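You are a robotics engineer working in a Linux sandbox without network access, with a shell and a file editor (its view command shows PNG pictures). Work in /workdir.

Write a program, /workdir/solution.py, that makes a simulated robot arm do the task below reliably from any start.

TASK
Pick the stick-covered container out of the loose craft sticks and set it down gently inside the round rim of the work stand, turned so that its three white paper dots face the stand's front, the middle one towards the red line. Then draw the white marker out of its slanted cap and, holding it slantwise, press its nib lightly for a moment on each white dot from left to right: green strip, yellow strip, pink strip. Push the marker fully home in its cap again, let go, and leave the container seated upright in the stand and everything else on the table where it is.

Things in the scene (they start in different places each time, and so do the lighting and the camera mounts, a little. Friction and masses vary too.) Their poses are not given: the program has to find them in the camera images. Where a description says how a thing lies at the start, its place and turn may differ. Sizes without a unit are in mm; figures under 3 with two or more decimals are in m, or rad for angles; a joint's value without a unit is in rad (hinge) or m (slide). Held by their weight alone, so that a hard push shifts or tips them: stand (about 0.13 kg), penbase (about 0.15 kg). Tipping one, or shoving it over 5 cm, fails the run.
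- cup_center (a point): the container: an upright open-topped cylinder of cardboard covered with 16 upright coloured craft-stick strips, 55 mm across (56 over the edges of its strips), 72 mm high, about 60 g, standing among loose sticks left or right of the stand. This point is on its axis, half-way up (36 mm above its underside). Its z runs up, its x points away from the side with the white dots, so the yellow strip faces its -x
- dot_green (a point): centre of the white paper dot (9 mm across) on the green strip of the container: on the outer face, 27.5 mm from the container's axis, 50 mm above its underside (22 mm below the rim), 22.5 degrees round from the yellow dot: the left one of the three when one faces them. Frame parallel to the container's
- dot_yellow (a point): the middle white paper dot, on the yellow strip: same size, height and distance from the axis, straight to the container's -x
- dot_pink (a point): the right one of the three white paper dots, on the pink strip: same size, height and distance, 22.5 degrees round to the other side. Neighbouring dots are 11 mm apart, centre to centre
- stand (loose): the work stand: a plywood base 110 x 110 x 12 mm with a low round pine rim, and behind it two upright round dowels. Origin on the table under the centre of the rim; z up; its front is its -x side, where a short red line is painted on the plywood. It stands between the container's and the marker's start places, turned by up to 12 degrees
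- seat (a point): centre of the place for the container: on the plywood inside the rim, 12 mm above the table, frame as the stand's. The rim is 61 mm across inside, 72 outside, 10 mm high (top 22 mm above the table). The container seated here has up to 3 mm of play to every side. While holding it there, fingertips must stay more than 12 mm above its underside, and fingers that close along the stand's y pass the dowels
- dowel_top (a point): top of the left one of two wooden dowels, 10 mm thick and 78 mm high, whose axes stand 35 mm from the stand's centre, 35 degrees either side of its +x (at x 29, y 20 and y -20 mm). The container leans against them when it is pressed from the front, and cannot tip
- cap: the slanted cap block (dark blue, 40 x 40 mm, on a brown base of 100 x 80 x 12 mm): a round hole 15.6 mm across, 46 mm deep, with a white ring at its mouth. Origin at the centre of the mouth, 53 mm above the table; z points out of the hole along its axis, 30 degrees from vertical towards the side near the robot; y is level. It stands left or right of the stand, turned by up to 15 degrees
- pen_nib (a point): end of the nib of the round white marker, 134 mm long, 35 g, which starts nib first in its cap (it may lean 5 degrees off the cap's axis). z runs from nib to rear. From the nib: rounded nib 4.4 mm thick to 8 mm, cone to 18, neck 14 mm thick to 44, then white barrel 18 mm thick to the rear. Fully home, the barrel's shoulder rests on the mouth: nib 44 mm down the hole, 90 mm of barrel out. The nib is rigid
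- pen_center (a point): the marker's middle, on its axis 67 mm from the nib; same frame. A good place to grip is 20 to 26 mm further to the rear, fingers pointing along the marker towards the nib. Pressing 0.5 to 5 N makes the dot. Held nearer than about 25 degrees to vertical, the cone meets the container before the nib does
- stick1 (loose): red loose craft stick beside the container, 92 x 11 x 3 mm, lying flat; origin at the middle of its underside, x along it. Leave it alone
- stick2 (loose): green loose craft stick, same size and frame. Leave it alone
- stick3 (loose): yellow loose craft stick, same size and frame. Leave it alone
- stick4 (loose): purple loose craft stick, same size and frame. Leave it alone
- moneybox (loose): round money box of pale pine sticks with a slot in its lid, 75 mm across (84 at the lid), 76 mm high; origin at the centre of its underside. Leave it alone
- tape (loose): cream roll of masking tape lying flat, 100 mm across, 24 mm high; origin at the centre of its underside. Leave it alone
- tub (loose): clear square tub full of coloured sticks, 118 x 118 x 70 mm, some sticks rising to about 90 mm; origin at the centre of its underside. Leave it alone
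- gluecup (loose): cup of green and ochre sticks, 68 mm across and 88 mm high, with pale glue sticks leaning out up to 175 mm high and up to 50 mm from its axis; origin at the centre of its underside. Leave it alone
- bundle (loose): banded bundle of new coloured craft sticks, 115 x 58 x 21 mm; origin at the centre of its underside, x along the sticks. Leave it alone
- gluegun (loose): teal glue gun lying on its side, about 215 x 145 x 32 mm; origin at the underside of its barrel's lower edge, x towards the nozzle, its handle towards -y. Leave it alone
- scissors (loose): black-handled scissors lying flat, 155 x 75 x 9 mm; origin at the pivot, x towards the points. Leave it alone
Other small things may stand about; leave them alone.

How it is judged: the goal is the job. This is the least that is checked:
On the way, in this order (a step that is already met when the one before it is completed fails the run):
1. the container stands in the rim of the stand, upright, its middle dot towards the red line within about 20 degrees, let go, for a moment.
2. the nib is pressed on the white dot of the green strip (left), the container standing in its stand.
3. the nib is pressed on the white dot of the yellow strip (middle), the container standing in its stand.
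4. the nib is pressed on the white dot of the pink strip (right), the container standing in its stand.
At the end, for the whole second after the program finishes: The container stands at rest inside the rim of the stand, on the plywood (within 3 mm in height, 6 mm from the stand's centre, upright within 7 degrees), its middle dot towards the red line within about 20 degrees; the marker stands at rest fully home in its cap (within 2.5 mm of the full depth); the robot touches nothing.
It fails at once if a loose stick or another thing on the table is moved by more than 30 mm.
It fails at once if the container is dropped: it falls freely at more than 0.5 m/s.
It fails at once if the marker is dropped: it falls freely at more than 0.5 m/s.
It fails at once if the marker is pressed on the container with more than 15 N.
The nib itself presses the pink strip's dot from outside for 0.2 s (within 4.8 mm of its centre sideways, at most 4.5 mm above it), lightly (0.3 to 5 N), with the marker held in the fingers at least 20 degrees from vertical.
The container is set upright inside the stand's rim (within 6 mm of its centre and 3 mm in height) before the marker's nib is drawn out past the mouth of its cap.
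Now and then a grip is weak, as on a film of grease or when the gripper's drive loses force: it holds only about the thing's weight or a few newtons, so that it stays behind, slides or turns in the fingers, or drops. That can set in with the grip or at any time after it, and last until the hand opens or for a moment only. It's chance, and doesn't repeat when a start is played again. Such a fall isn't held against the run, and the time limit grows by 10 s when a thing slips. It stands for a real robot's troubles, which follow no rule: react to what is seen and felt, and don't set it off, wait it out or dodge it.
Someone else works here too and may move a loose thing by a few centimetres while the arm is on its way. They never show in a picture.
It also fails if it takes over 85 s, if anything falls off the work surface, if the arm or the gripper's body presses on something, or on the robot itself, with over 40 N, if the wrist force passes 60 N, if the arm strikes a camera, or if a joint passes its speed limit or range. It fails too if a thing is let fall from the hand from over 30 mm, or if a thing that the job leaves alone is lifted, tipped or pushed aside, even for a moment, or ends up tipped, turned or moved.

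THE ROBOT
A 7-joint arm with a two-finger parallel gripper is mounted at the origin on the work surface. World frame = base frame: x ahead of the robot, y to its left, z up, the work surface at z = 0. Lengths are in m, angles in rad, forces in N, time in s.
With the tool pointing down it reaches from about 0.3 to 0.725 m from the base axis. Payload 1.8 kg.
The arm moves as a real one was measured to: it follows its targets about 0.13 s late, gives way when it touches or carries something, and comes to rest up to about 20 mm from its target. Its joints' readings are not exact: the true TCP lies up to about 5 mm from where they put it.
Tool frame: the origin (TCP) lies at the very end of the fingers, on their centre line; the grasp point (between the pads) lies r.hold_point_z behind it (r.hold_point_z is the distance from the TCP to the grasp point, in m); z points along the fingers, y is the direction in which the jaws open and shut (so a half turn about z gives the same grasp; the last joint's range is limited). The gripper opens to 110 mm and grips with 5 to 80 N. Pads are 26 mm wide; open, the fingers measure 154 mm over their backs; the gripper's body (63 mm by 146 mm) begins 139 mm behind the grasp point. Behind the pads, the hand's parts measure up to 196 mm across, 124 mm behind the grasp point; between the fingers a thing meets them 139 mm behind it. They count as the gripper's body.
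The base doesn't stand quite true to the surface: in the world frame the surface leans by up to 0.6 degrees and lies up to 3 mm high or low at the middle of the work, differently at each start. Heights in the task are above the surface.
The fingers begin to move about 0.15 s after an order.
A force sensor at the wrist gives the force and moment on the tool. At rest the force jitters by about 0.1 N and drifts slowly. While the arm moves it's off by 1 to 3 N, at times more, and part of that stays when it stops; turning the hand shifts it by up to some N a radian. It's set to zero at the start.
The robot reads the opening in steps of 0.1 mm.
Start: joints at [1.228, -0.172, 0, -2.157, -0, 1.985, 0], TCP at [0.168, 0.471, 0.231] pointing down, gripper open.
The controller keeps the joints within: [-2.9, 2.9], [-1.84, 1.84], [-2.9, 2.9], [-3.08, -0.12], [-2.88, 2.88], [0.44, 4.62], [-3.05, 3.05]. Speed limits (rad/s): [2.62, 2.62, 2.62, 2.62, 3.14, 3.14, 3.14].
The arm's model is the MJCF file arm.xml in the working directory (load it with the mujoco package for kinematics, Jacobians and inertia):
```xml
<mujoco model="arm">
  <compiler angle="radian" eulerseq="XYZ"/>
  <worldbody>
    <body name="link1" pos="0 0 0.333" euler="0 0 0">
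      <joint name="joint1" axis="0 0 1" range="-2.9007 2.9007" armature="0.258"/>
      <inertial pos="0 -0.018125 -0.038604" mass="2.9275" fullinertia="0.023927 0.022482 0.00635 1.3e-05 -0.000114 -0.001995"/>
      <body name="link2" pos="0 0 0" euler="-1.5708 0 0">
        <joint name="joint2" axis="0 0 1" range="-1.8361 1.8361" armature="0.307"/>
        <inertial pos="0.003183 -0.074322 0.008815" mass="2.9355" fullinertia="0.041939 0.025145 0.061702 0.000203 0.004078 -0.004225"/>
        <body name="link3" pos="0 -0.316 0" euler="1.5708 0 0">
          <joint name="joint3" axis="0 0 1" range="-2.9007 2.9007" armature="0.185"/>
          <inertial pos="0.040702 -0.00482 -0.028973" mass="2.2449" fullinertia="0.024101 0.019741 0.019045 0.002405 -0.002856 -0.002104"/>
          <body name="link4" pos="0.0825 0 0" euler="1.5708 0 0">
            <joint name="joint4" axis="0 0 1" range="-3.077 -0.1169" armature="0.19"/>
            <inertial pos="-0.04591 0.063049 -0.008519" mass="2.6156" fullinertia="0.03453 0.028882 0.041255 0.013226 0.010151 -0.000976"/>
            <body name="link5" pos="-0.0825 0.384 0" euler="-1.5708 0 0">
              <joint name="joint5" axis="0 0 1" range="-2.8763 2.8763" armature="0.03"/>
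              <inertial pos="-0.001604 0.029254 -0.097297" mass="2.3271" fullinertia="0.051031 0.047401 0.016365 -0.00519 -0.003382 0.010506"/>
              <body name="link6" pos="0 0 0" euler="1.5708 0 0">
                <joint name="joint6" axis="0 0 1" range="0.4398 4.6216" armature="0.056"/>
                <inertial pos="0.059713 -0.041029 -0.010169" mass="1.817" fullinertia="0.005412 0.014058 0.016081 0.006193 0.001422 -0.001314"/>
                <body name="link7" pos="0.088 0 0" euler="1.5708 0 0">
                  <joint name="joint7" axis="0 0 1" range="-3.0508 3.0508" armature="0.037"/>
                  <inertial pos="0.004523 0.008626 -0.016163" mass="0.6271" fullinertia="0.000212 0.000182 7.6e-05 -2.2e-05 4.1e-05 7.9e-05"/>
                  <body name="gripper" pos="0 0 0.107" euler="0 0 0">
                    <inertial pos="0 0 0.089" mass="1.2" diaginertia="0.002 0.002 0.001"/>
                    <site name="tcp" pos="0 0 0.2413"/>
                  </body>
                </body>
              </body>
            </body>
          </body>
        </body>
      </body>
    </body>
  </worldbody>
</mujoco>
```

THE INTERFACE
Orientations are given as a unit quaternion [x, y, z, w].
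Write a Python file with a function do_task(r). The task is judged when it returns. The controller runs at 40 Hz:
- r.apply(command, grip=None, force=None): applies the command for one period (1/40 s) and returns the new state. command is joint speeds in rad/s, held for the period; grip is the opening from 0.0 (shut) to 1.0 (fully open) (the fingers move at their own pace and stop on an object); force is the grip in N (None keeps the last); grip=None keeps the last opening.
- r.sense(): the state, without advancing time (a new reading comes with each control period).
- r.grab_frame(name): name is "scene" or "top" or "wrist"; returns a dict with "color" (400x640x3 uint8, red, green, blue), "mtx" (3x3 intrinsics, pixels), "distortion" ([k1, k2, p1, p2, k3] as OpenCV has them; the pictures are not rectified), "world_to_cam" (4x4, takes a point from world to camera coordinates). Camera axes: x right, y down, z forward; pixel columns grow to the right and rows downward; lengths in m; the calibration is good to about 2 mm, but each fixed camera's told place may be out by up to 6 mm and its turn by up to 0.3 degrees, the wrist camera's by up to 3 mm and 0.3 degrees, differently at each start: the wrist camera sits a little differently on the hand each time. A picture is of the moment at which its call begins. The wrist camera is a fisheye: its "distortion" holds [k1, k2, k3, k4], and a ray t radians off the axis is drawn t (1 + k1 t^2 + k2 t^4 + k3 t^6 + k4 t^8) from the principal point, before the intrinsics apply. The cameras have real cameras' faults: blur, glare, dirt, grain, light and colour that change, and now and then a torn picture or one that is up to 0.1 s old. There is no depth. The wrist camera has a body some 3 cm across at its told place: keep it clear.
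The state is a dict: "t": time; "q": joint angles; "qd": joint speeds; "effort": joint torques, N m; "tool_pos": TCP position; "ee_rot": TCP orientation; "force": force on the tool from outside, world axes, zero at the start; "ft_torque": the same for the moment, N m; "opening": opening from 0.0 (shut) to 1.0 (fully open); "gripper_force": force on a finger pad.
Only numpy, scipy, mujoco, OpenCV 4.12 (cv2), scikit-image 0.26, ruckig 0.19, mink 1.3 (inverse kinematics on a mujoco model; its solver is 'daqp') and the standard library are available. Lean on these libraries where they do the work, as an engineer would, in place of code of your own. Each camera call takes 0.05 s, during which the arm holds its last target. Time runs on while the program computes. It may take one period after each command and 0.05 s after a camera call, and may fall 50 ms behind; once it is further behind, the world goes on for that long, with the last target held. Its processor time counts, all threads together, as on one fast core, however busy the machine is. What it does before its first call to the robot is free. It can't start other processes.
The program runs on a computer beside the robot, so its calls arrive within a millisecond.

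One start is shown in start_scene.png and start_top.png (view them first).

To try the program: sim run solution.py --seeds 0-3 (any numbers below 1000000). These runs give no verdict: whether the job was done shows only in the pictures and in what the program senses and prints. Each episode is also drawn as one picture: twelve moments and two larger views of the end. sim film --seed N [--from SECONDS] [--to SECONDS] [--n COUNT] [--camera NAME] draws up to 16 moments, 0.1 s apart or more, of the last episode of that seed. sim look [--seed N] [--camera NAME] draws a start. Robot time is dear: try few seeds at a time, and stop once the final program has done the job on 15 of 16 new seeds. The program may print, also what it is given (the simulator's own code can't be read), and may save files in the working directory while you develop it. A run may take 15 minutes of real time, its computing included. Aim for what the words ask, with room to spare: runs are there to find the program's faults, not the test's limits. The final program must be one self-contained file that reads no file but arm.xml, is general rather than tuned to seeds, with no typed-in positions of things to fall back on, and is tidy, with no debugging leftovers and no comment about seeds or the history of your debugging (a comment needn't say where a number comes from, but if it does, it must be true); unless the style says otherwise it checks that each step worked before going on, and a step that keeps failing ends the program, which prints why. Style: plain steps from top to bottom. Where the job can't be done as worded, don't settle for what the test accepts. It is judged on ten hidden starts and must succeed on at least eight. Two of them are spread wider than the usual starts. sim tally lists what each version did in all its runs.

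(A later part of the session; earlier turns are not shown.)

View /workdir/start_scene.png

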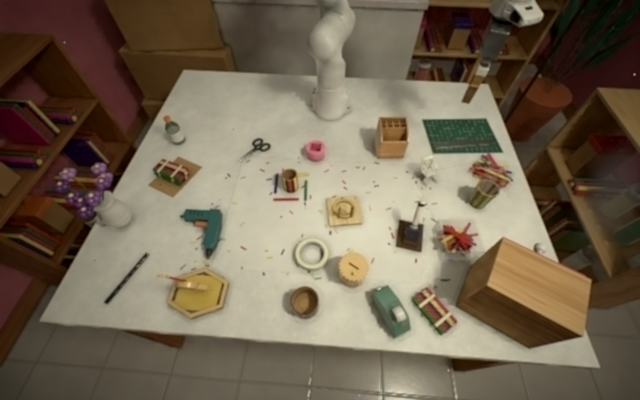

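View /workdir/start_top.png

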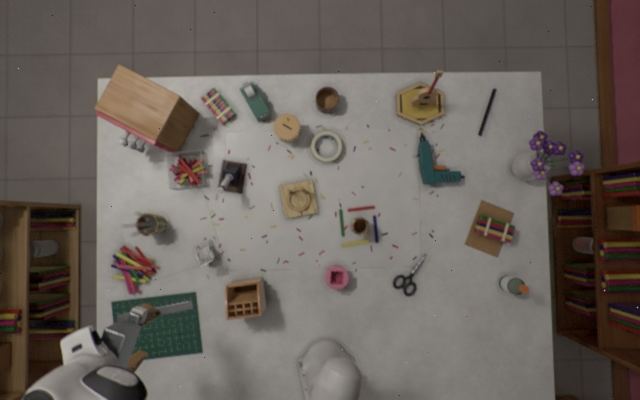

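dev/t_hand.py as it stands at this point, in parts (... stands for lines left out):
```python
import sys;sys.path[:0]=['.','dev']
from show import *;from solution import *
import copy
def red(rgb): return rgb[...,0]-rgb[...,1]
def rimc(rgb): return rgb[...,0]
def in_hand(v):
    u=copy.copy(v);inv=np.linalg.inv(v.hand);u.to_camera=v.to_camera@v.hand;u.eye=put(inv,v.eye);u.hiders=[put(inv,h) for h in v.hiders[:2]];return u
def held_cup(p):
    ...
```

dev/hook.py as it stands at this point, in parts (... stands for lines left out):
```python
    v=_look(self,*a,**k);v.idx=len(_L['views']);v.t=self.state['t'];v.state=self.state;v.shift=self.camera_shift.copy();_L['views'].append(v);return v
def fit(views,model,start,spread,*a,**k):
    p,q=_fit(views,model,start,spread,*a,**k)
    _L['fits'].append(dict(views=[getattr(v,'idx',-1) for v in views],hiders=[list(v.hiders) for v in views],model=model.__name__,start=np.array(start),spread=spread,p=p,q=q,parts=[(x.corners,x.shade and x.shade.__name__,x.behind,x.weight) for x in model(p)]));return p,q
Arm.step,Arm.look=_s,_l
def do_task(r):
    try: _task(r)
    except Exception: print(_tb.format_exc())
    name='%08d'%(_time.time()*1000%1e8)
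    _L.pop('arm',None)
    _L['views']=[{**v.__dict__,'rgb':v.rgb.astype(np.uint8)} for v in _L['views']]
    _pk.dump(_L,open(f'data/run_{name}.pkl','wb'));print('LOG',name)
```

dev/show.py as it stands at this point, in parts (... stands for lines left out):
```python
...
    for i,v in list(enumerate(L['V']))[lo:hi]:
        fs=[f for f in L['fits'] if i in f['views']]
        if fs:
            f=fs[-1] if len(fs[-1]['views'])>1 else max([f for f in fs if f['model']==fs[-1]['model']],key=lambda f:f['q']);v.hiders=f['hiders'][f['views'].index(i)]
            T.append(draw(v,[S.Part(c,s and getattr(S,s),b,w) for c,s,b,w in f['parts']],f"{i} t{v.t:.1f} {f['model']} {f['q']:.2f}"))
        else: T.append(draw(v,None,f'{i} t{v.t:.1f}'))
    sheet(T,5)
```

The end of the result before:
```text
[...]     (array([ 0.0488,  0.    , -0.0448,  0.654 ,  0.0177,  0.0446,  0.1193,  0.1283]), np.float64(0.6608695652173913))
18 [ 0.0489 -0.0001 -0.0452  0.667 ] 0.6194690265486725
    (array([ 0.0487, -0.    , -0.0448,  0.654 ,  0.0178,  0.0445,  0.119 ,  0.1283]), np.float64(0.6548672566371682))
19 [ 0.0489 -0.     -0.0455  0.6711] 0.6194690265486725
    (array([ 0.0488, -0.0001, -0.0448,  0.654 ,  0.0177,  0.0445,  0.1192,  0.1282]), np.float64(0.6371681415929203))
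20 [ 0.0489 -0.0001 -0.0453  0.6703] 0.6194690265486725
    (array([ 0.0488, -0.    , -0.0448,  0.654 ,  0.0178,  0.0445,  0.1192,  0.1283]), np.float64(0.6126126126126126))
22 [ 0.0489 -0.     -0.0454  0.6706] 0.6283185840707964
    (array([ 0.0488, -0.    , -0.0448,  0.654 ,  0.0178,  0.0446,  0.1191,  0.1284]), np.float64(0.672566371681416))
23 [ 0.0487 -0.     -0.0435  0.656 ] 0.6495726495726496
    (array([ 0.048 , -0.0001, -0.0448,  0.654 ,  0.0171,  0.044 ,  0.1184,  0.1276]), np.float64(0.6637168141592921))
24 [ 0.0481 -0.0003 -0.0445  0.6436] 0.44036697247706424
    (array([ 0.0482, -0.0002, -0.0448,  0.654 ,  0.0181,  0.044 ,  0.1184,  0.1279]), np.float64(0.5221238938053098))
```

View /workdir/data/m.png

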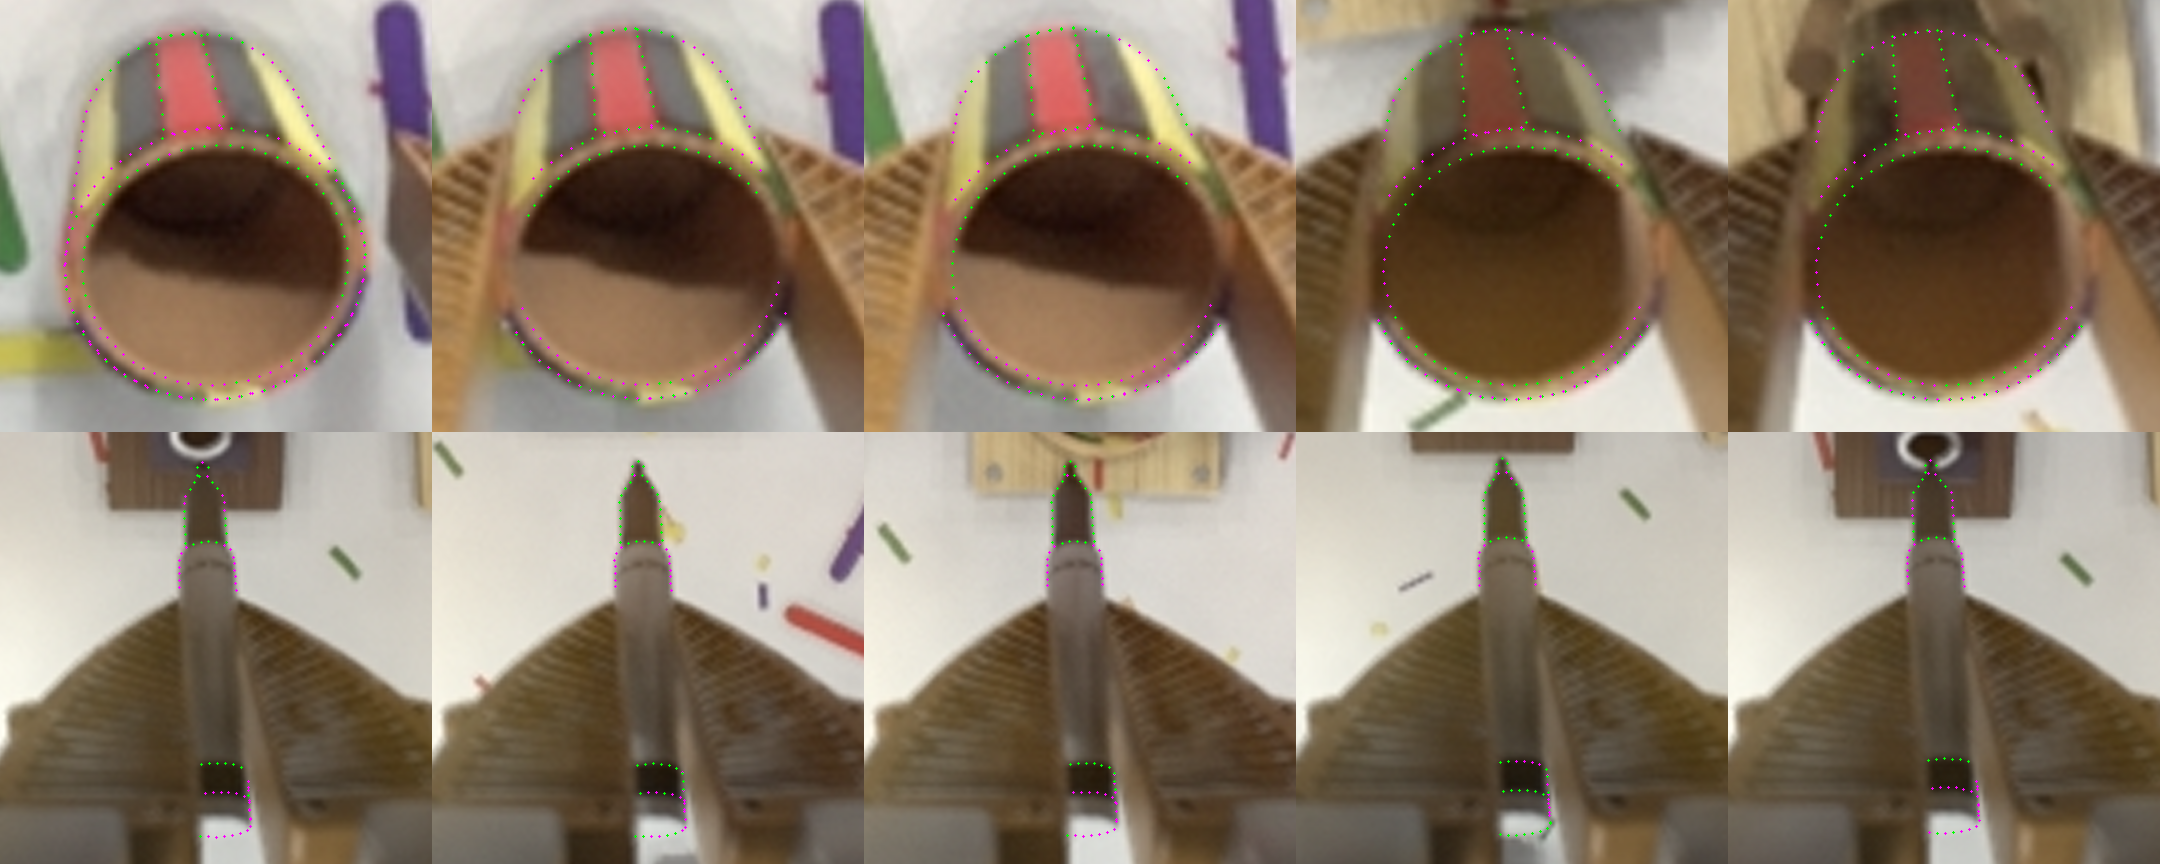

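```bash
cd /workdir; python - <<'E'
s=open('solution.py').read()
def rep(a,b):
    global s
    assert s.count(a)==1,(s.count(a),a); s=s.replace(a,b)
def between(a,b,new):
    global s
    i=s.index(a);j=s.index(b,i) if b else len(s);s=s[:i]+new+s[j:]
rep('''class Retry(Exception):
    """This try at a step did not work."""
''','''class Retry(Exception):
    """This try at a step did not work."""


class Slipped(Retry):
    """What the hand holds has shifted in the fingers or left them."""
''')
rep('''        self.camera_shift = np.zeros(3)
''','''        self.grip_force = 0.0
        self.mount = np.linalg.inv(r.grab_frame("wrist")["world_to_cam"] @ self.forward(self.target))
        self.camera_shift = np.zeros(3)
''')
rep('''            self.step(line.at_time(min(t, line.duration))[0])
            if until is not None and until():
                return True
        return False
''','''            at, velocity, _ = line.at_time(min(t, line.duration))
            self.step(at)
            if until is not None and until():
                periods = int(max(np.abs(velocity) / goal.max_acceleration) / (3 * DT))
                for share in np.linspace(1, 0, periods + 2)[1:-1]:
                    self.step(self.pose + share * DT * np.array(velocity))
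                return True
        return False
''')
between('    def close(self','# ---------------------------------------------------------------- pictures','''    def close(self, width, newtons):
        """Close softly on a thing of this width. Returns whether it is held firmly."""
        self.grip_force = newtons
        for gap in np.arange(width + 0.012, width - 0.008, -0.05 * DT):
            self.step(self.pose, grip=gap / FULL_OPENING, force=newtons)
        self.step(self.pose, grip=0.0)
        self.wait(0.3)
        return self.holds(width)

    def has(self, width):
        return width - 0.006 < self.gap() < width + 0.004

    def holds(self, width):
        return self.has(width) and self.state["gripper_force"] > 0.4 * self.grip_force

    def look(self):
        """A wrist picture, taken at rest."""
        self.wait(0.2)
        shots = [self.r.grab_frame("wrist") for _ in range(3)]
        as_read = np.linalg.inv(self.mount @ shots[1]["world_to_cam"])
        hand = self.frame() @ np.linalg.inv(self.forward(self.state["q"])) @ as_read
        g = self.gap() / 2
        finger = np.vstack([grid([-0.013, 0.013], [g, g + 0.004], [0]),
                            grid([-0.015, 0.015], [g, g + 0.038], [0.11])])
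        fingers = [put(hand, finger), put(hand, finger * [1, -1, 1])]
        return View(shots, hand @ frame(self.camera_shift) @ self.mount, hand, fingers)


''')
rep('''    """The median of three pictures, which drops tears and grain, with the camera's calibration."""

    def __init__(self, shots, camera, fisheye=False, hiders=(), hand=None):''','''    """The median of three pictures, which drops tears and grain, with the camera's calibration.

    A wrist view also has the hand's frame and the `hiders`, convex shapes that are in the way.
    """

    def __init__(self, shots, camera, hand=None, hiders=()):''')
rep('''        self.fisheye, self.hiders, self.hand = fisheye, list(hiders), hand
''','''        self.fisheye, self.hiders, self.hand = hand is not None, list(hiders), hand

    def from_hand(self):
        """This view in the hand's frame."""
        view, to_hand = copy.copy(self), np.linalg.inv(self.hand)
        view.to_camera, view.eye = self.to_camera @ self.hand, put(to_hand, self.eye)
        view.hiders = [put(to_hand, shape) for shape in self.hiders]
        return view
''')
rep("from collections import namedtuple\n","import copy\nfrom collections import namedtuple\nfrom types import SimpleNamespace\n")
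rep('''    return stand, cap, cups
''','''    mouth = put(frame(cap, cap[3]), [-0.012, 0, 0])
    return stand, np.r_[mouth, cap[3]], cups
''')
rep('''def hollow(rgb):
    return -rgb[..., 0]
''','''def cardboard(rgb):
    return rgb[..., 0]


def hollow(rgb):
    return -rgb[..., 0]


def red(rgb):
    return rgb[..., 0] - rgb[..., 1]
''')
between('def cup_model','def seated_model','''def cup_model(p):
    """p: x, y, z of the underside's centre."""
    return [Part(rings(0.0278, 0, CUP_HEIGHT, n=32) + p[:3], dark),
            Part(rings(0.023, CUP_HEIGHT, n=32) + p[:3], hollow)]


def held_cup_model(p):
    """p: the underside's centre in the hand's frame, the lean about its y, the turn about the axis."""
    cup = frame(p, 0, p[3]) @ frame(np.zeros(3), p[4])
    rim = Part(rings(0.0256, CUP_HEIGHT, n=32), cardboard, (), 0.5)
    rear_strip = Part(grid([CUP_RADIUS], [-0.0054, 0.0054], [0, CUP_HEIGHT]), red)
    return [part._replace(corners=put(cup, part.corners)) for part in cup_model(np.zeros(3)) + [rim, rear_strip]]


''')
rep("0.119, 0.127, n=16","0.119, 0.128, n=16");rep("0.009, 0.127, PEN_LENGTH","0.009, 0.128, PEN_LENGTH")
rep('''def corners(parts):''','''def pen_parts(pen):
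    nib = np.vstack([rings(0.0012, 0.0003, n=8), rings(NIB_RADIUS, NIB_RADIUS, 0.008, n=8)])
    neck = np.vstack([rings(NIB_RADIUS, 0.008, n=16), rings(0.007, 0.018, PEN_DEPTH, n=16)])
    return [Part(put(pen, nib), dark, (1,)), Part(put(pen, neck), dark, (2,))] + barrel_parts(pen, 2)


def held_pen_model(p):
    """p: the nib in the hand's frame, and the marker's slant from the fingers."""
    return pen_parts(frame(p, 0, p[3]))


def corners(parts):''')
between('def search(','def find_edges','''def search(view, model, p, shifts):
    """The pose, of p moved by each of the shifts, whose outlines stand out best, and its score."""
    parts = model(p)
    blend, normal, which = outline(view, parts, 4.0)
    if len(which) < 5:
        return p, -1.0
    pixels = view.project(blend @ corners(parts) + shifts[:, None])
    drop, light = contrast(view, parts, which, pixels, 1.5 * normal)
    weight = np.array([part.weight for part in parts])[which]
    score = np.tanh(drop / light / 0.2) @ weight / weight.sum()
    return p + np.r_[shifts[score.argmax()], np.zeros(len(p) - 3)], score.max()


''')
between('# ---------------------------------------------------------------- looking',None,'''# ---------------------------------------------------------------- looking for things

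# `spread` is how far each number of a thing's pose may be from what is expected.
Thing = namedtuple("Thing", "name model spread")
CUP = Thing("container", cup_model, [0.05, 0.05, 0.005])
STAND = Thing("stand", stand_model, [0.05, 0.05, 0.003, 0.3])
SEATED = Thing("stand with the container", seated_model, [0.05, 0.05, 0.004, 0.3, 0.003, 0.003])
CAP = Thing("cap", cap_model, [0.05, 0.05, 0.003, 0.3])
CAPPED = Thing("cap with the marker", capped_model, [0.05, 0.05, 0.003, 0.3, 0.06, 0.06, 0.001])
GOOD_FIT = 0.42
SAFE_HEIGHT = 0.165


def steps(low, high, size=0.0025):
    return np.arange(low, high + size / 2, size)


def moved(a, b, by):
    return np.linalg.norm(a[:2] - b[:2]) > by


def relocate(view, thing, p, reach=0.05):
    """A thing's pose from one view, at the height known already. It may have been moved since."""
    spread = np.array(thing.spread)
    spread[2] = 0.0003
    best, quality = fit([view], thing.model, p, spread)
    shifts = grid(steps(-reach, reach), steps(-reach, reach), [0])
    for turn in (0, -0.15, 0.15, -0.3, 0.3) if len(p) > 3 else (0,):
        start, _ = search(view, thing.model, p + turn * (np.arange(len(p)) == 3), shifts)
        if turn or moved(start, best, 0.003):
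            best, quality = max((best, quality), fit([view], thing.model, start, spread), key=lambda f: f[1])
        if quality > GOOD_FIT + 0.15:
            break
    if quality < GOOD_FIT:
        raise Retry(f"the {thing.name} cannot be made out")
    return best


def view_from(arm, x, y):
    """Look down from over this place, or from as near to it as the arm can go."""
    tcp = np.array([x, y]) - arm.mount[:2, 3]
    radius = np.linalg.norm(tcp)
    arm.rise_to(SAFE_HEIGHT)
    arm.move(hand_pose([*tcp * np.clip(radius, 0.33, 0.72) / radius, SAFE_HEIGHT]))
    return arm.look()


def locate(arm, thing, p, ahead=0.0, reach=0.05):
    """A thing's pose from one view from either side, and those views."""
    side, views = 1.0 if arm.pose[1] > p[1] else -1.0, []
    for _ in range(4):
        views.append(view_from(arm, p[0] + ahead, p[1] + side * 0.12))
        side = -side
        before, p = p, relocate(views[-1], thing, p, reach)
        if len(views) > 1 and not moved(before, p, 0.012):
            both, quality = fit(views[-2:], thing.model, (before + p) / 2, thing.spread)
            if quality > GOOD_FIT:
                return both, views[-2:]
    raise Retry(f"the views of the {thing.name} disagree")


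# ---------------------------------------------------------------- the container

CUP_GRIP_HEIGHT = 0.026
CARRY_HEIGHT = RIM_TOP + 0.008


def find_container(arm, scene):
    """The container's place and yaw."""
    scene.cups.append(scene.cups.pop(0))
    cup, views = locate(arm, CUP, scene.cups[-1], reach=0.07)
    yaw, match = cup_yaw(views, cup)
    if match < 0.5:
        raise Retry("the container's strips cannot be made out")
    scene.cups = [cup]
    return cup, yaw


def grip_container(arm, scene, cup, yaw):
    """Grip it from above with the dots away from the camera, as nearly as the last joint allows."""
    bearing = np.arctan2(cup[1], cup[0])
    heading = bearing + np.clip(wrap(yaw - bearing), -2.95, 2.95)
    arm.open(0.088)
    arm.move(hand_pose(cup + 0.115 * UP, heading))
    expected, cup = cup, relocate(arm.look(), CUP, cup)
    scene.cups = [cup]
    if moved(cup, expected, 0.013):
        raise Retry("the container has been moved")
    if arm.move(hand_pose(cup + CUP_GRIP_HEIGHT * UP, heading), 0.1, arm.pushed_back(-UP, 8)):
        raise Retry("the fingers met something on the way down")
    expected, cup = cup, relocate(arm.look(), CUP, cup)
    scene.cups = [cup]
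    if moved(cup, expected, 0.006):
        raise Retry("the container has been moved")
    if not arm.close(2 * CUP_RADIUS, 25):
        raise Retry("the container is not firmly between the fingers")
    view = arm.look()
    expected = np.r_[put(np.linalg.inv(view.hand), cup), 0, wrap(yaw - heading)]
    held, quality = fit([view.from_hand()], held_cup_model, expected, [0.004, 0.004, 0.0005, 0.005, 0.2])
    if quality < GOOD_FIT:
        raise Retry("the container cannot be made out in the hand")
    # The fingers centre the container, so any offset seen across them is the camera's.
    arm.camera_shift[1] -= held[1]
    held[1] = 0
    return held


def look_past_container(arm, held):
    """A view with the container in the hand, once it is seen not to have slipped."""
    view = arm.look()
    start, _ = search(view.from_hand(), held_cup_model, held, grid(steps(-0.01, 0.01), [0], steps(-0.04, 0.005)))
    now, quality = fit([view.from_hand()], held_cup_model, start, [0.003, 0.001, 0.003, 0.02, 0.05])
    if quality < GOOD_FIT or np.linalg.norm(now[:3] - held[:3]) > 0.004:
        raise Slipped("the container has slipped")
    view.hiders.append(put(view.hand, rings(0.029, 0, CUP_HEIGHT) + held[:3]))
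    return view


def carry_to_seat(arm, scene, held):
    """Carry the container low, round the dowels, and lower it into the rim."""
    def over(x, y, z):
        target = put(frame(scene.stand, scene.stand[3]), [x, y, z])
        return pose_holding(held[:3], target, scene.stand[3] - held[4])

    def carry(pose, speed):
        if arm.move(pose, speed, lambda: not arm.holds(2 * CUP_RADIUS)):
            raise Slipped("the grip on the container has gone")
        return look_past_container(arm, held)

    side = np.sign(arm.pose[1] - scene.stand[1])
    carry(np.r_[arm.pose[:2], over(0, 0, CARRY_HEIGHT)[2], arm.pose[3:]], 0.1)
    for _ in range(3):
        view = carry(over(-0.06, side * 0.1, CARRY_HEIGHT), 0.25)
        expected, _ = fit([view], stand_model, relocate(view, STAND, scene.stand), STAND.spread)
        scene.stand = expected
        scene.stand = relocate(carry(over(-0.008, 0, CARRY_HEIGHT), 0.14), STAND, expected)
        if not moved(scene.stand, expected, 0.004):
            break
    else:
        raise Retry("the stand keeps moving")
    arm.move(over(-0.0005, 0, RIM_TOP + 0.004), 0.03)
    arm.wait(0.2)
    touched = arm.move(over(-0.0005, 0, SEAT_HEIGHT - 0.006), 0.012, arm.pushed_back(-UP, 2.0))
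    arm.yield_to_contact()
    if put(arm.frame(), held[:3])[2] > scene.stand[2] + SEAT_HEIGHT + 0.005:
        arm.shift(0.01 * UP, 0.05)
        raise Retry("the container has not gone down into the rim")
    if not touched:
        arm.shift(-0.003 * UP, 0.012, arm.pushed_back(-UP, 2.0))


def let_go_of_container(arm):
    arm.open(0.08)
    arm.wait(0.45)
    arm.shift(0.065 * UP, 0.14)


def put_container_down(arm, scene):
    """After a failed try: stand the container, if it is still in the hand, on the table and let go."""
    x, y, _ = put(np.linalg.inv(frame(scene.stand, scene.stand[3])), arm.pose[:3])
    if arm.has(2 * CUP_RADIUS):
        if max(abs(x), abs(y)) < 0.085:
            clear = put(frame(scene.stand, scene.stand[3]), [-0.05, np.copysign(0.09, y), 0])
            arm.move(np.r_[clear[:2], arm.pose[2:]], 0.1)
        arm.wait(0.2)
        arm.shift((scene.stand[2] + CUP_GRIP_HEIGHT - 0.002 - arm.pose[2]) * UP, 0.025, arm.pushed_back(-UP, 2.5))
        arm.yield_to_contact()
    if arm.pose[2] < 0.1:
        scene.cups = [np.r_[arm.pose[:2], scene.stand[2]]]
        let_go_of_container(arm)


def check_seated(arm, scene):
    """Measure the container in the stand, which must be in the rim with its dots to the front."""
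    seated, views = locate(arm, SEATED, np.r_[scene.stand[:4], 0, 0], ahead=-0.07)
    cup = seated[:3] + np.r_[seated[4:], SEAT_HEIGHT]
    yaw, match = cup_yaw(views, cup)
    scene.stand, scene.cups, scene.dots_turn = seated[:4], [cup], wrap(yaw - seated[3])
    if np.hypot(*seated[4:]) > 0.005 or match < 0.5 or abs(scene.dots_turn) > np.radians(12):
        raise Retry("the container does not sit right in the stand")
    scene.seated = seated


def seat_container(arm, scene):
    cup, yaw = find_container(arm, scene)
    if moved(cup, scene.stand, 0.06):
        scene.stand[2] = cup[2]
    held = grip_container(arm, scene, cup, yaw)
    carry_to_seat(arm, scene, held)
    let_go_of_container(arm)
    check_seated(arm, scene)


# ---------------------------------------------------------------- the marker

PEN_WIDTH = 0.018
PEN_GRIP = 0.077
PEN_SLANT = np.radians(38)
PEN_DROOP = -0.03
TRAVEL_HEIGHT = 0.105


def grip_marker(arm, scene):
    """Grip the marker in its cap, slantwise across the pads, and note how it lies in the hand."""
    capped, _ = locate(arm, CAPPED, np.r_[scene.cap[:2], scene.stand[2], scene.cap[3], 0, PEN_DROOP, 0])

    def grip_pose(back):
        pen = capped_pen_frame(capped)
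        return pose_holding((arm.r.hold_point_z - back) * UP, put(pen, PEN_GRIP * UP), capped[3],
                            np.arccos(pen[2, 2]) - PEN_SLANT)
    arm.open(0.045)
    scene.cap = capped[:4]
    arm.move(grip_pose(0.09))
    capped = relocate(arm.look(), CAPPED, capped)
    scene.cap = capped[:4]
    if moved(grip_pose(0.09), arm.pose, 0.004):
        arm.move(grip_pose(0.09))
    if arm.move(grip_pose(0), 0.1, arm.pushed_back(-UP, 8)):
        raise Retry("the fingers met something on the way down")
    capped = relocate(arm.look(), CAPPED, capped)
    if moved(capped, scene.cap, 0.004):
        raise Retry("the cap has been moved")
    if not arm.close(PEN_WIDTH, 40):
        raise Retry("the marker is not firmly between the fingers")
    view = arm.look()
    capped = relocate(view, CAPPED, capped, 0.005)
    pen = np.linalg.inv(view.hand) @ capped_pen_frame(capped)
    scene.cap, scene.pen = capped[:4], np.array([pen[0, 3], 0, pen[2, 3], np.arctan2(-pen[0, 2], pen[2, 2])])


def look_past_marker(arm, scene, must_hold=True):
    """A view with the marker in the hand. Notes how it lies if it has slipped."""
    view = arm.look()
    if not arm.has(PEN_WIDTH):
        raise Slipped("the marker has left the fingers")
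    close_up, pen = view.from_hand(), scene.pen
    pivot = put(frame(pen, 0, pen[3]), PEN_GRIP * UP)
    starts = []
    for slant in pen[3] + steps(-0.7, 0.3, 0.05):
        axis = frame(pivot, 0, slant)
        shifts = grid(steps(-0.005, 0.005), [0], steps(-0.05, 0.015)) @ axis[:3, :3].T
        starts.append(search(close_up, held_pen_model, np.r_[put(axis, -PEN_GRIP * UP), slant], shifts))
    spread = [0.003, 0.001, 0.003, 0.03]
    now, quality = fit([close_up], held_pen_model, pen, spread)
    other, other_quality = fit([close_up], held_pen_model, max(starts, key=lambda s: s[1])[0], spread)
    if other_quality > quality + 0.08:
        now = other
    # Along the line of sight the picture tells little, so a slip is judged across it.
    pixels = np.linalg.norm(close_up.project(np.array([now[:3], pen[:3]]))[0] - close_up.project(pen[None, :3])[0])
    if pixels > 1.3 or np.linalg.norm(now[:3] - pen[:3]) > 0.005:
        scene.pen = now
        if must_hold:
            raise Slipped("the marker has slipped")
    if must_hold and not arm.holds(PEN_WIDTH):
        raise Slipped("the grip on the marker has gone weak")
    view.hiders += [put(view.hand, part.corners) for part in held_pen_model(scene.pen)[1:3]]
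    return view


def move_nib(arm, scene, target, yaw, slant, speed=0.4, until=None):
    """Bring the nib to the target, the marker at this slant from the vertical."""
    return arm.move(pose_holding(scene.pen[:3], target, yaw, slant - scene.pen[3]), speed, until)


def travel(arm, scene, target, yaw, slant):
    """Take the nib over the top of everything to a target."""
    def dropped():
        return not arm.has(PEN_WIDTH)
    nib = put(hand_frame(arm.pose), scene.pen[:3])
    rise = max(scene.stand[2] + TRAVEL_HEIGHT - 0.01 - nib[2], 0)
    if arm.shift(rise * UP, until=dropped) or move_nib(arm, scene, target, yaw, slant, until=dropped):
        raise Slipped("the marker has left the fingers")


def draw_marker(arm, scene):
    grip_marker(arm, scene)
    axis = mouth_frame(scene.cap)[:3, 2]
    arm.shift(axis * (PEN_DEPTH + 0.052), 0.07)
    look_past_marker(arm, scene)


def press(arm, tip, dot, inward):
    """Press the nib's ball on the dot for a moment. Returns whether the force was felt and held."""
    lever = np.cross(put(arm.frame(), tip) - put(arm.frame(), arm.SENSOR), -inward)
    zero, felt = arm.load(8), []
    while len(felt) < 160 and (put(arm.frame(), tip) - dot) @ inward < 0.009:
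        # The wrist's moment shows the force at the nib far more steadily than its force does.
        force = (arm.load(2) - zero)[3:] @ lever / (lever @ lever)
        felt.append(force)
        # The light stand slides before the force gets large: then a weaker, longer press has to do.
        if len(felt) > 30 and (min(felt[-16:]) > 0.55 or min(felt[-30:]) > 0.36):
            return True
        speed = np.clip((1.0 - force) * 0.007, -0.004, 0.007)
        # Bearing down a little, as a hand does, keeps the stand from sliding so soon.
        sink = 0.6 * (force > 0.2 and speed > 0 and put(hand_frame(arm.pose), tip)[2] > dot[2] - 0.0015)
        arm.step(arm.pose + np.r_[speed * DT * (inward - sink * UP), 0, 0])
    return False


def press_dot(arm, scene, angle):
    def stand_point(x, z):
        return put(frame(scene.seated, scene.seated[3]), [x, 0, z])

    if scene.pen is None:
        draw_marker(arm, scene)
    nib = put(hand_frame(arm.pose), scene.pen[:3])
    if moved(nib, scene.seated, 0.06):
        travel(arm, scene, stand_point(-0.06, TRAVEL_HEIGHT), scene.seated[3], scene.pen[3])
        scene.seated = relocate(look_past_marker(arm, scene), SEATED, scene.seated)
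        move_nib(arm, scene, stand_point(-0.042, 0.065), scene.seated[3], scene.pen[3], 0.14)
        scene.seated = relocate(look_past_marker(arm, scene), SEATED, scene.seated)

    seated, tip = scene.seated, put(frame(scene.pen, 0, scene.pen[3]), NIB_RADIUS * UP)
    inward = frame(np.zeros(3), seated[3] + scene.dots_turn + angle)[:3, 0]
    dot = seated[:3] + np.r_[seated[4:], SEAT_HEIGHT + DOT_HEIGHT] - (CUP_RADIUS + NIB_RADIUS) * inward
    arm.move(pose_holding(tip, dot - 0.005 * inward, seated[3]), 0.1)
    arm.wait(0.4)
    pressed = press(arm, tip, dot, inward)
    arm.move(pose_holding(tip, dot - 0.010 * inward, seated[3]), 0.1)
    scene.seated = relocate(look_past_marker(arm, scene), SEATED, seated)
    if not pressed or moved(scene.seated, seated, 0.008):
        raise Retry("the nib was not felt on the dot")


def push_marker_home(arm, scene):
    """Bring the marker in the hand back into its cap, push it home and let go."""
    def on_axis(height):
        return put(mouth_frame(scene.cap), height * UP)

    travel(arm, scene, on_axis(0.052), scene.cap[3], CAP_SLANT)
    for _ in range(3):
        scene.cap = relocate(look_past_marker(arm, scene, must_hold=False), CAP, scene.cap)
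        move_nib(arm, scene, on_axis(0.02), scene.cap[3], CAP_SLANT, 0.14)
        cap, pen = scene.cap, scene.pen
        scene.cap = relocate(look_past_marker(arm, scene, must_hold=False), CAP, cap)
        if not moved(scene.cap, cap, 0.003) and scene.pen is pen:
            break
    inward = -mouth_frame(scene.cap)[:3, 2]
    if not move_nib(arm, scene, on_axis(0.007 - PEN_DEPTH), scene.cap[3], CAP_SLANT, 0.045, arm.pushed_back(inward, 5)):
        arm.wait(0.1)
        move_nib(arm, scene, on_axis(-0.006 - PEN_DEPTH), scene.cap[3], CAP_SLANT, 0.01, arm.pushed_back(inward, 2.5))
    arm.yield_to_contact()
    depth = (put(arm.frame(), scene.pen[:3]) - on_axis(0)) @ inward
    if depth < 0.025:
        move_nib(arm, scene, on_axis(0.052), scene.cap[3], CAP_SLANT, 0.07)
        raise Retry("the marker does not go into its cap")
    let_go_of_marker(arm, scene)


def let_go_of_marker(arm, scene):
    scene.pen = None
    arm.open(0.045)
    arm.wait(0.45)
    arm.shift(0.075 * UP, 0.14)


def renew_grip(arm, scene, why):
    """After a failed try: a marker that has slipped goes back into its cap, to be gripped anew."""
    if scene.pen is None or not arm.has(PEN_WIDTH):
        let_go_of_marker(arm, scene)
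    elif isinstance(why, Slipped):
        push_marker_home(arm, scene)


def cap_marker(arm, scene):
    if scene.pen is None:
        draw_marker(arm, scene)
    push_marker_home(arm, scene)
    view = arm.look()
    capped = relocate(view, CAPPED, np.r_[scene.cap, 0, PEN_DROOP, 0])
    capped, _ = fit([view], capped_model, capped, [0.05, 0.05, 0.0003, 0.3, 0.06, 0.02, 0.01])
    if capped[6] > 0.003:
        raise Retry("the marker is not fully home")


# ---------------------------------------------------------------- the job

def attempt(what, step, recover):
    """Try a step up to four times, putting things right in between."""
    why = None
    for _ in range(4):
        try:
            if why is not None:
                recover(why)
            return step()
        except Retry as failure:
            why = failure
            print(f"{what}: {why}")
    raise Failed(f"{what} keeps failing: {why}")


def do_task(r):
    arm = Arm(r)
    try:
        stand, cap, cups = survey(r)
        scene = SimpleNamespace(stand=stand, cap=cap, cups=cups, seated=None, dots_turn=0.0, pen=None)
        arm.move(hand_pose([0.36, 0.27, 0.23], 0.6))

        attempt("seating the container", lambda: seat_container(arm, scene),
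                lambda why: put_container_down(arm, scene))
        for colour, angle in DOTS:
            attempt(f"pressing the {colour} dot", lambda: press_dot(arm, scene, angle),
                    lambda why: renew_grip(arm, scene, why))
        attempt("capping the marker", lambda: cap_marker(arm, scene), lambda why: renew_grip(arm, scene, why))
        print("Done.")
    except Failed as why:
        print(f"Stopped: {why}.")
''')
open('solution.py','w').write(s)

h=open('dev/hook.py').read()
h=h.replace("Arm.step,Arm.look=_s,_l",'''Arm.step,Arm.look=_s,_l
_press,_cs,_gc,_lgm,_lgc,_cy=press,check_seated,grip_container,let_go_of_marker,let_go_of_container,cup_yaw
def press(arm,tip,dot,inward):
    n=len(_L['steps']);z=arm.load(8);lev=np.cross(put(arm.frame(),tip)-put(arm.frame(),arm.SENSOR),-inward)
    ok=_press(arm,tip,dot,inward);st=_L['steps'][n:]
    f=np.array([(s['ft_torque']-z[3:])@lev/(lev@lev) for _,s in st]);P=np.array([put(arm.forward(s['q']+arm.READING_OFFSET),tip)-dot for _,s in st])*1e3
    k=np.argmax(np.convolve(f,np.ones(3)/3,'same')>.2)
    print(f"  t{arm.state['t']:.1f} press {ok} dur {len(f)/40:.1f} f {f[-16:].mean():.2f} max {f.max():.2f} touch {P[k]@inward:.1f} end {P[-1]@inward:.1f} side {P[-1]@np.cross(UP,inward):.1f} z {P[-1,2]:.1f}");return ok
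def cup_yaw(*a):
    o=_cy(*a);print('  yaw %.0f match %.2f'%(np.degrees(o[0]),o[1]),a[1]);return o
def check_seated(arm,scene):
    print('  stand',scene.stand);_cs(arm,scene);print(f"  t{arm.state['t']:.1f} seated",scene.seated,round(np.degrees(scene.dots_turn),1))
def grip_container(arm,*a):
    h=_gc(arm,*a);_L['held']=h;print(f"  t{arm.state['t']:.1f} held",h,arm.camera_shift[1].round(4));return h
def let_go_of_container(arm):
    if 'held' in _L: print('  down at',put(arm.frame(),_L['held'][:3])-[0,0,.012])
    _lgc(arm)
def let_go_of_marker(arm,scene):
    if scene.pen is not None: print(f"  t{arm.state['t']:.1f} nib in cap",put(np.linalg.inv(mouth_frame(scene.cap))@arm.frame(),scene.pen[:3]),scene.cap,scene.pen,'stand',scene.seated)
    _lgm(arm,scene)
''').replace("    name='%08d'","""    print('  final',_L['fits'][-1]['p']);Q={}
    for i in range(len(_L['views'])):
        for m in {f['model'] for f in _L['fits'] if i in f['views']}: Q.setdefault(m,[]).append(max(f['q'] for f in _L['fits'] if i in f['views'] and f['model']==m))
    print('  minq',{k[:-6]:round(float(min(v)),2) for k,v in Q.items()})
    name='%08d'""").replace("model=model.__name__,","model=model.__name__,cams=[v.to_camera for v in views],")
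open('dev/hook.py','w').write(h)
t=open('dev/show.py').read()
t=t.replace("""        if fs:
            f=fs[-1] if len(fs[-1]['views'])>1 else max([f for f in fs if f['model']==fs[-1]['model']],key=lambda f:f['q']);v.hiders=f['hiders'][f['views'].index(i)]
""","""        for m in dict.fromkeys(f['model'] for f in fs):
            g=[f for f in fs if f['model']==m];f=g[-1] if len(g[-1]['views'])>1 else max(g,key=lambda f:f['q']);v.hiders=f['hiders'][f['views'].index(i)];v.to_camera=f['cams'][f['views'].index(i)]
""").replace("        else: T.append","        if not fs: T.append").replace("Z=4,R=48","Z=3,R=53").replace("sheet(T,5)","sheet(T,6)")
open('dev/show.py','w').write(t)
E
dev/go.sh 0-3
```

```text
seed 0: ran (59.66 s, 0.16 s of it while the program computed)
  peaks (forces smoothed over 0.04 s; joint_speed as a share of its limit): {'wrist_N': 6.08, 'joint_speed': 0.56}
  printed:
      yaw 173 match 0.91 [ 0.4635 -0.1518  0.0009]
      t10.4 held [ 0.0002  0.     -0.0263 -0.0021  0.0033] 0.0007
    seating the container: the container has slipped
      down at [ 0.5509  0.1945 -0.0093]
      yaw -11 match 0.89 [0.5512 0.1949 0.0031]
      t28.6 held [ 0.0001  0.     -0.0261  0.0007  0.0054] 0.0006
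    seating the container: the container has slipped
      down at [ 0.5493  0.1917 -0.0094]
      yaw -11 match 0.89 [0.5496 0.1923 0.003 ]
    seating the container: the container is not firmly between the fingers
      down at [ 0.5496  0.1922 -0.0116]
      yaw -11 match 0.88 [0.5497 0.1924 0.0031]
      t54.4 held [ 0.0001  0.     -0.0263  0.0005  0.014 ] 0.0005
    seating the container: the container has slipped
    Stopped: seating the container keeps failing: the container has slipped.
      final [-0.0048 -0.0002 -0.0318 -0.0283 -0.0148]
      minq {'cup': 0.64, 'held_cup': 0.62, 'stand': 0.78}
    LOG 18977213
seed 1: ran (61.26 s, 0.18 s of it while the program computed)
  peaks (forces smoothed over 0.04 s; joint_speed as a share of its limit): {'wrist_N': 6.26, 'joint_speed': 0.54}
  printed:
      yaw 164 match 0.84 [ 0.5337 -0.1449 -0.0015]
      t10.1 held [ 0.0003  0.     -0.0262 -0.0008  0.158 ] -0.0021
    seating the container: the container has slipped
      down at [ 0.5793  0.1269 -0.014 ]
      yaw 11 match 0.77 [ 0.5791  0.1275 -0.002 ]
      t27.9 held [ 0.0001  0.     -0.0262 -0.0008 -0.0052] -0.0023
    seating the container: the container has slipped
      down at [ 0.6119 -0.0532 -0.0142]
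      yaw 12 match 0.88 [ 0.6121 -0.0526 -0.0022]
      t44.0 held [-0.      0.     -0.0261 -0.0014 -0.0132] -0.0022
    seating the container: the container has slipped
      down at [ 0.5785  0.1263 -0.0142]
      yaw 11 match 0.77 [ 0.5788  0.127  -0.002 ]
    seating the container: the container is not firmly between the fingers
    Stopped: seating the container keeps failing: the container is not firmly between the fingers.
      final [ 0.5788  0.1265 -0.002 ]
      minq {'cup': 0.67, 'held_cup': 0.55, 'stand': 0.89}
    LOG 18967100
seed 2: ran (52.38 s, 0.28 s of it while the program computed)
  peaks (forces smoothed over 0.04 s; joint_speed as a share of its limit): {'wrist_N': 6.36, 'joint_speed': 0.65}; upsets: ['stand was moved 19 mm at 12.3 s']
  printed:
      yaw 101 match 0.93 [ 0.524  -0.2693 -0.0037]
      t9.9 held [ 0.0002  0.     -0.0264 -0.0015 -0.0143] 0.0002
    seating the container: the container has slipped
      down at [ 0.4775  0.006  -0.0144]
      yaw -8 match 0.92 [ 0.4777  0.0044 -0.0034]
      t27.1 held [-0.0002  0.     -0.0261 -0.0013 -0.0063] 0.0006
    seating the container: the container has slipped
      down at [ 0.5063  0.1845 -0.0022]
      yaw -9 match 0.55 [0.501  0.1774 0.0011]
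    seating the container: the container cannot be made out
      down at [ 0.4994  0.1789 -0.011 ]
      yaw -9 match 0.52 [0.5001 0.177  0.0025]
    seating the container: the container cannot be made out in the hand
    Stopped: seating the container keeps failing: the container cannot be made out in the hand.
      final [ 0.004   0.0036 -0.0261  0.0005  0.0063]
      minq {'cup': 0.4, 'held_cup': 0.37, 'stand': 0.95}
    LOG 18948340
seed 3: ran (69.65 s, 0.7 s of it while the program computed)
  peaks (forces smoothed over 0.04 s; joint_speed as a share of its limit): {'wrist_N': 3.65, 'joint_speed': 0.56}; upsets: ['stand was moved 25 mm at 2.3 s']
  printed:
      yaw 177 match 0.94 [ 0.4755 -0.2519 -0.0045]
    seating the container: the container is not firmly between the fingers
      yaw 177 match 0.93 [ 0.4753 -0.2521 -0.0048]
      t23.7 held [-0.      0.     -0.0261 -0.0016  0.0077] 0.0
      down at [ 0.4755 -0.0638 -0.004 ]
      stand [ 0.476  -0.0639 -0.006   0.0375]
      yaw 3 match 0.93 [ 0.4752 -0.0635  0.0082]
      t37.0 seated [ 0.4764 -0.0636 -0.0038  0.033  -0.0012  0.0001] 1.1
      t52.1 press True dur 1.8 f 0.63 max 0.88 touch 1.4 end 3.8 side 0.1 z -1.3
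      t55.8 press True dur 1.5 f 0.85 max 1.01 touch 1.5 end 2.2 side -0.0 z -0.5
      t59.3 press True dur 1.4 f 0.76 max 0.93 touch 1.4 end 2.1 side 0.1 z -0.6
      t66.2 nib in cap [ 0.0004 -0.0002 -0.0452] [ 0.4362  0.1626 -0.0039  0.0109] [ 0.0473  0.     -0.042   0.6657] stand [ 0.4768 -0.0639 -0.0039  0.0372  0.0005 -0.0002]
    Done.
      final [ 0.4368  0.1632 -0.0039  0.0091  0.0033 -0.0931  0.001 ]
      minq {'cup': 0.69, 'held_cup': 0.63, 'stand': 0.91, 'seated': 0.84, 'capped': 0.65, 'held_pen': 0.45, 'cap': 0.95}
    LOG 19001422
seed 0 drawn, picture: /workdir/pics/film_11_0.png
seed 1 drawn, picture: /workdir/pics/film_11_1.png
seed 2 drawn, picture: /workdir/pics/film_11_2.png
seed 3 drawn, picture: /workdir/pics/film_11_3.png
4 run
```

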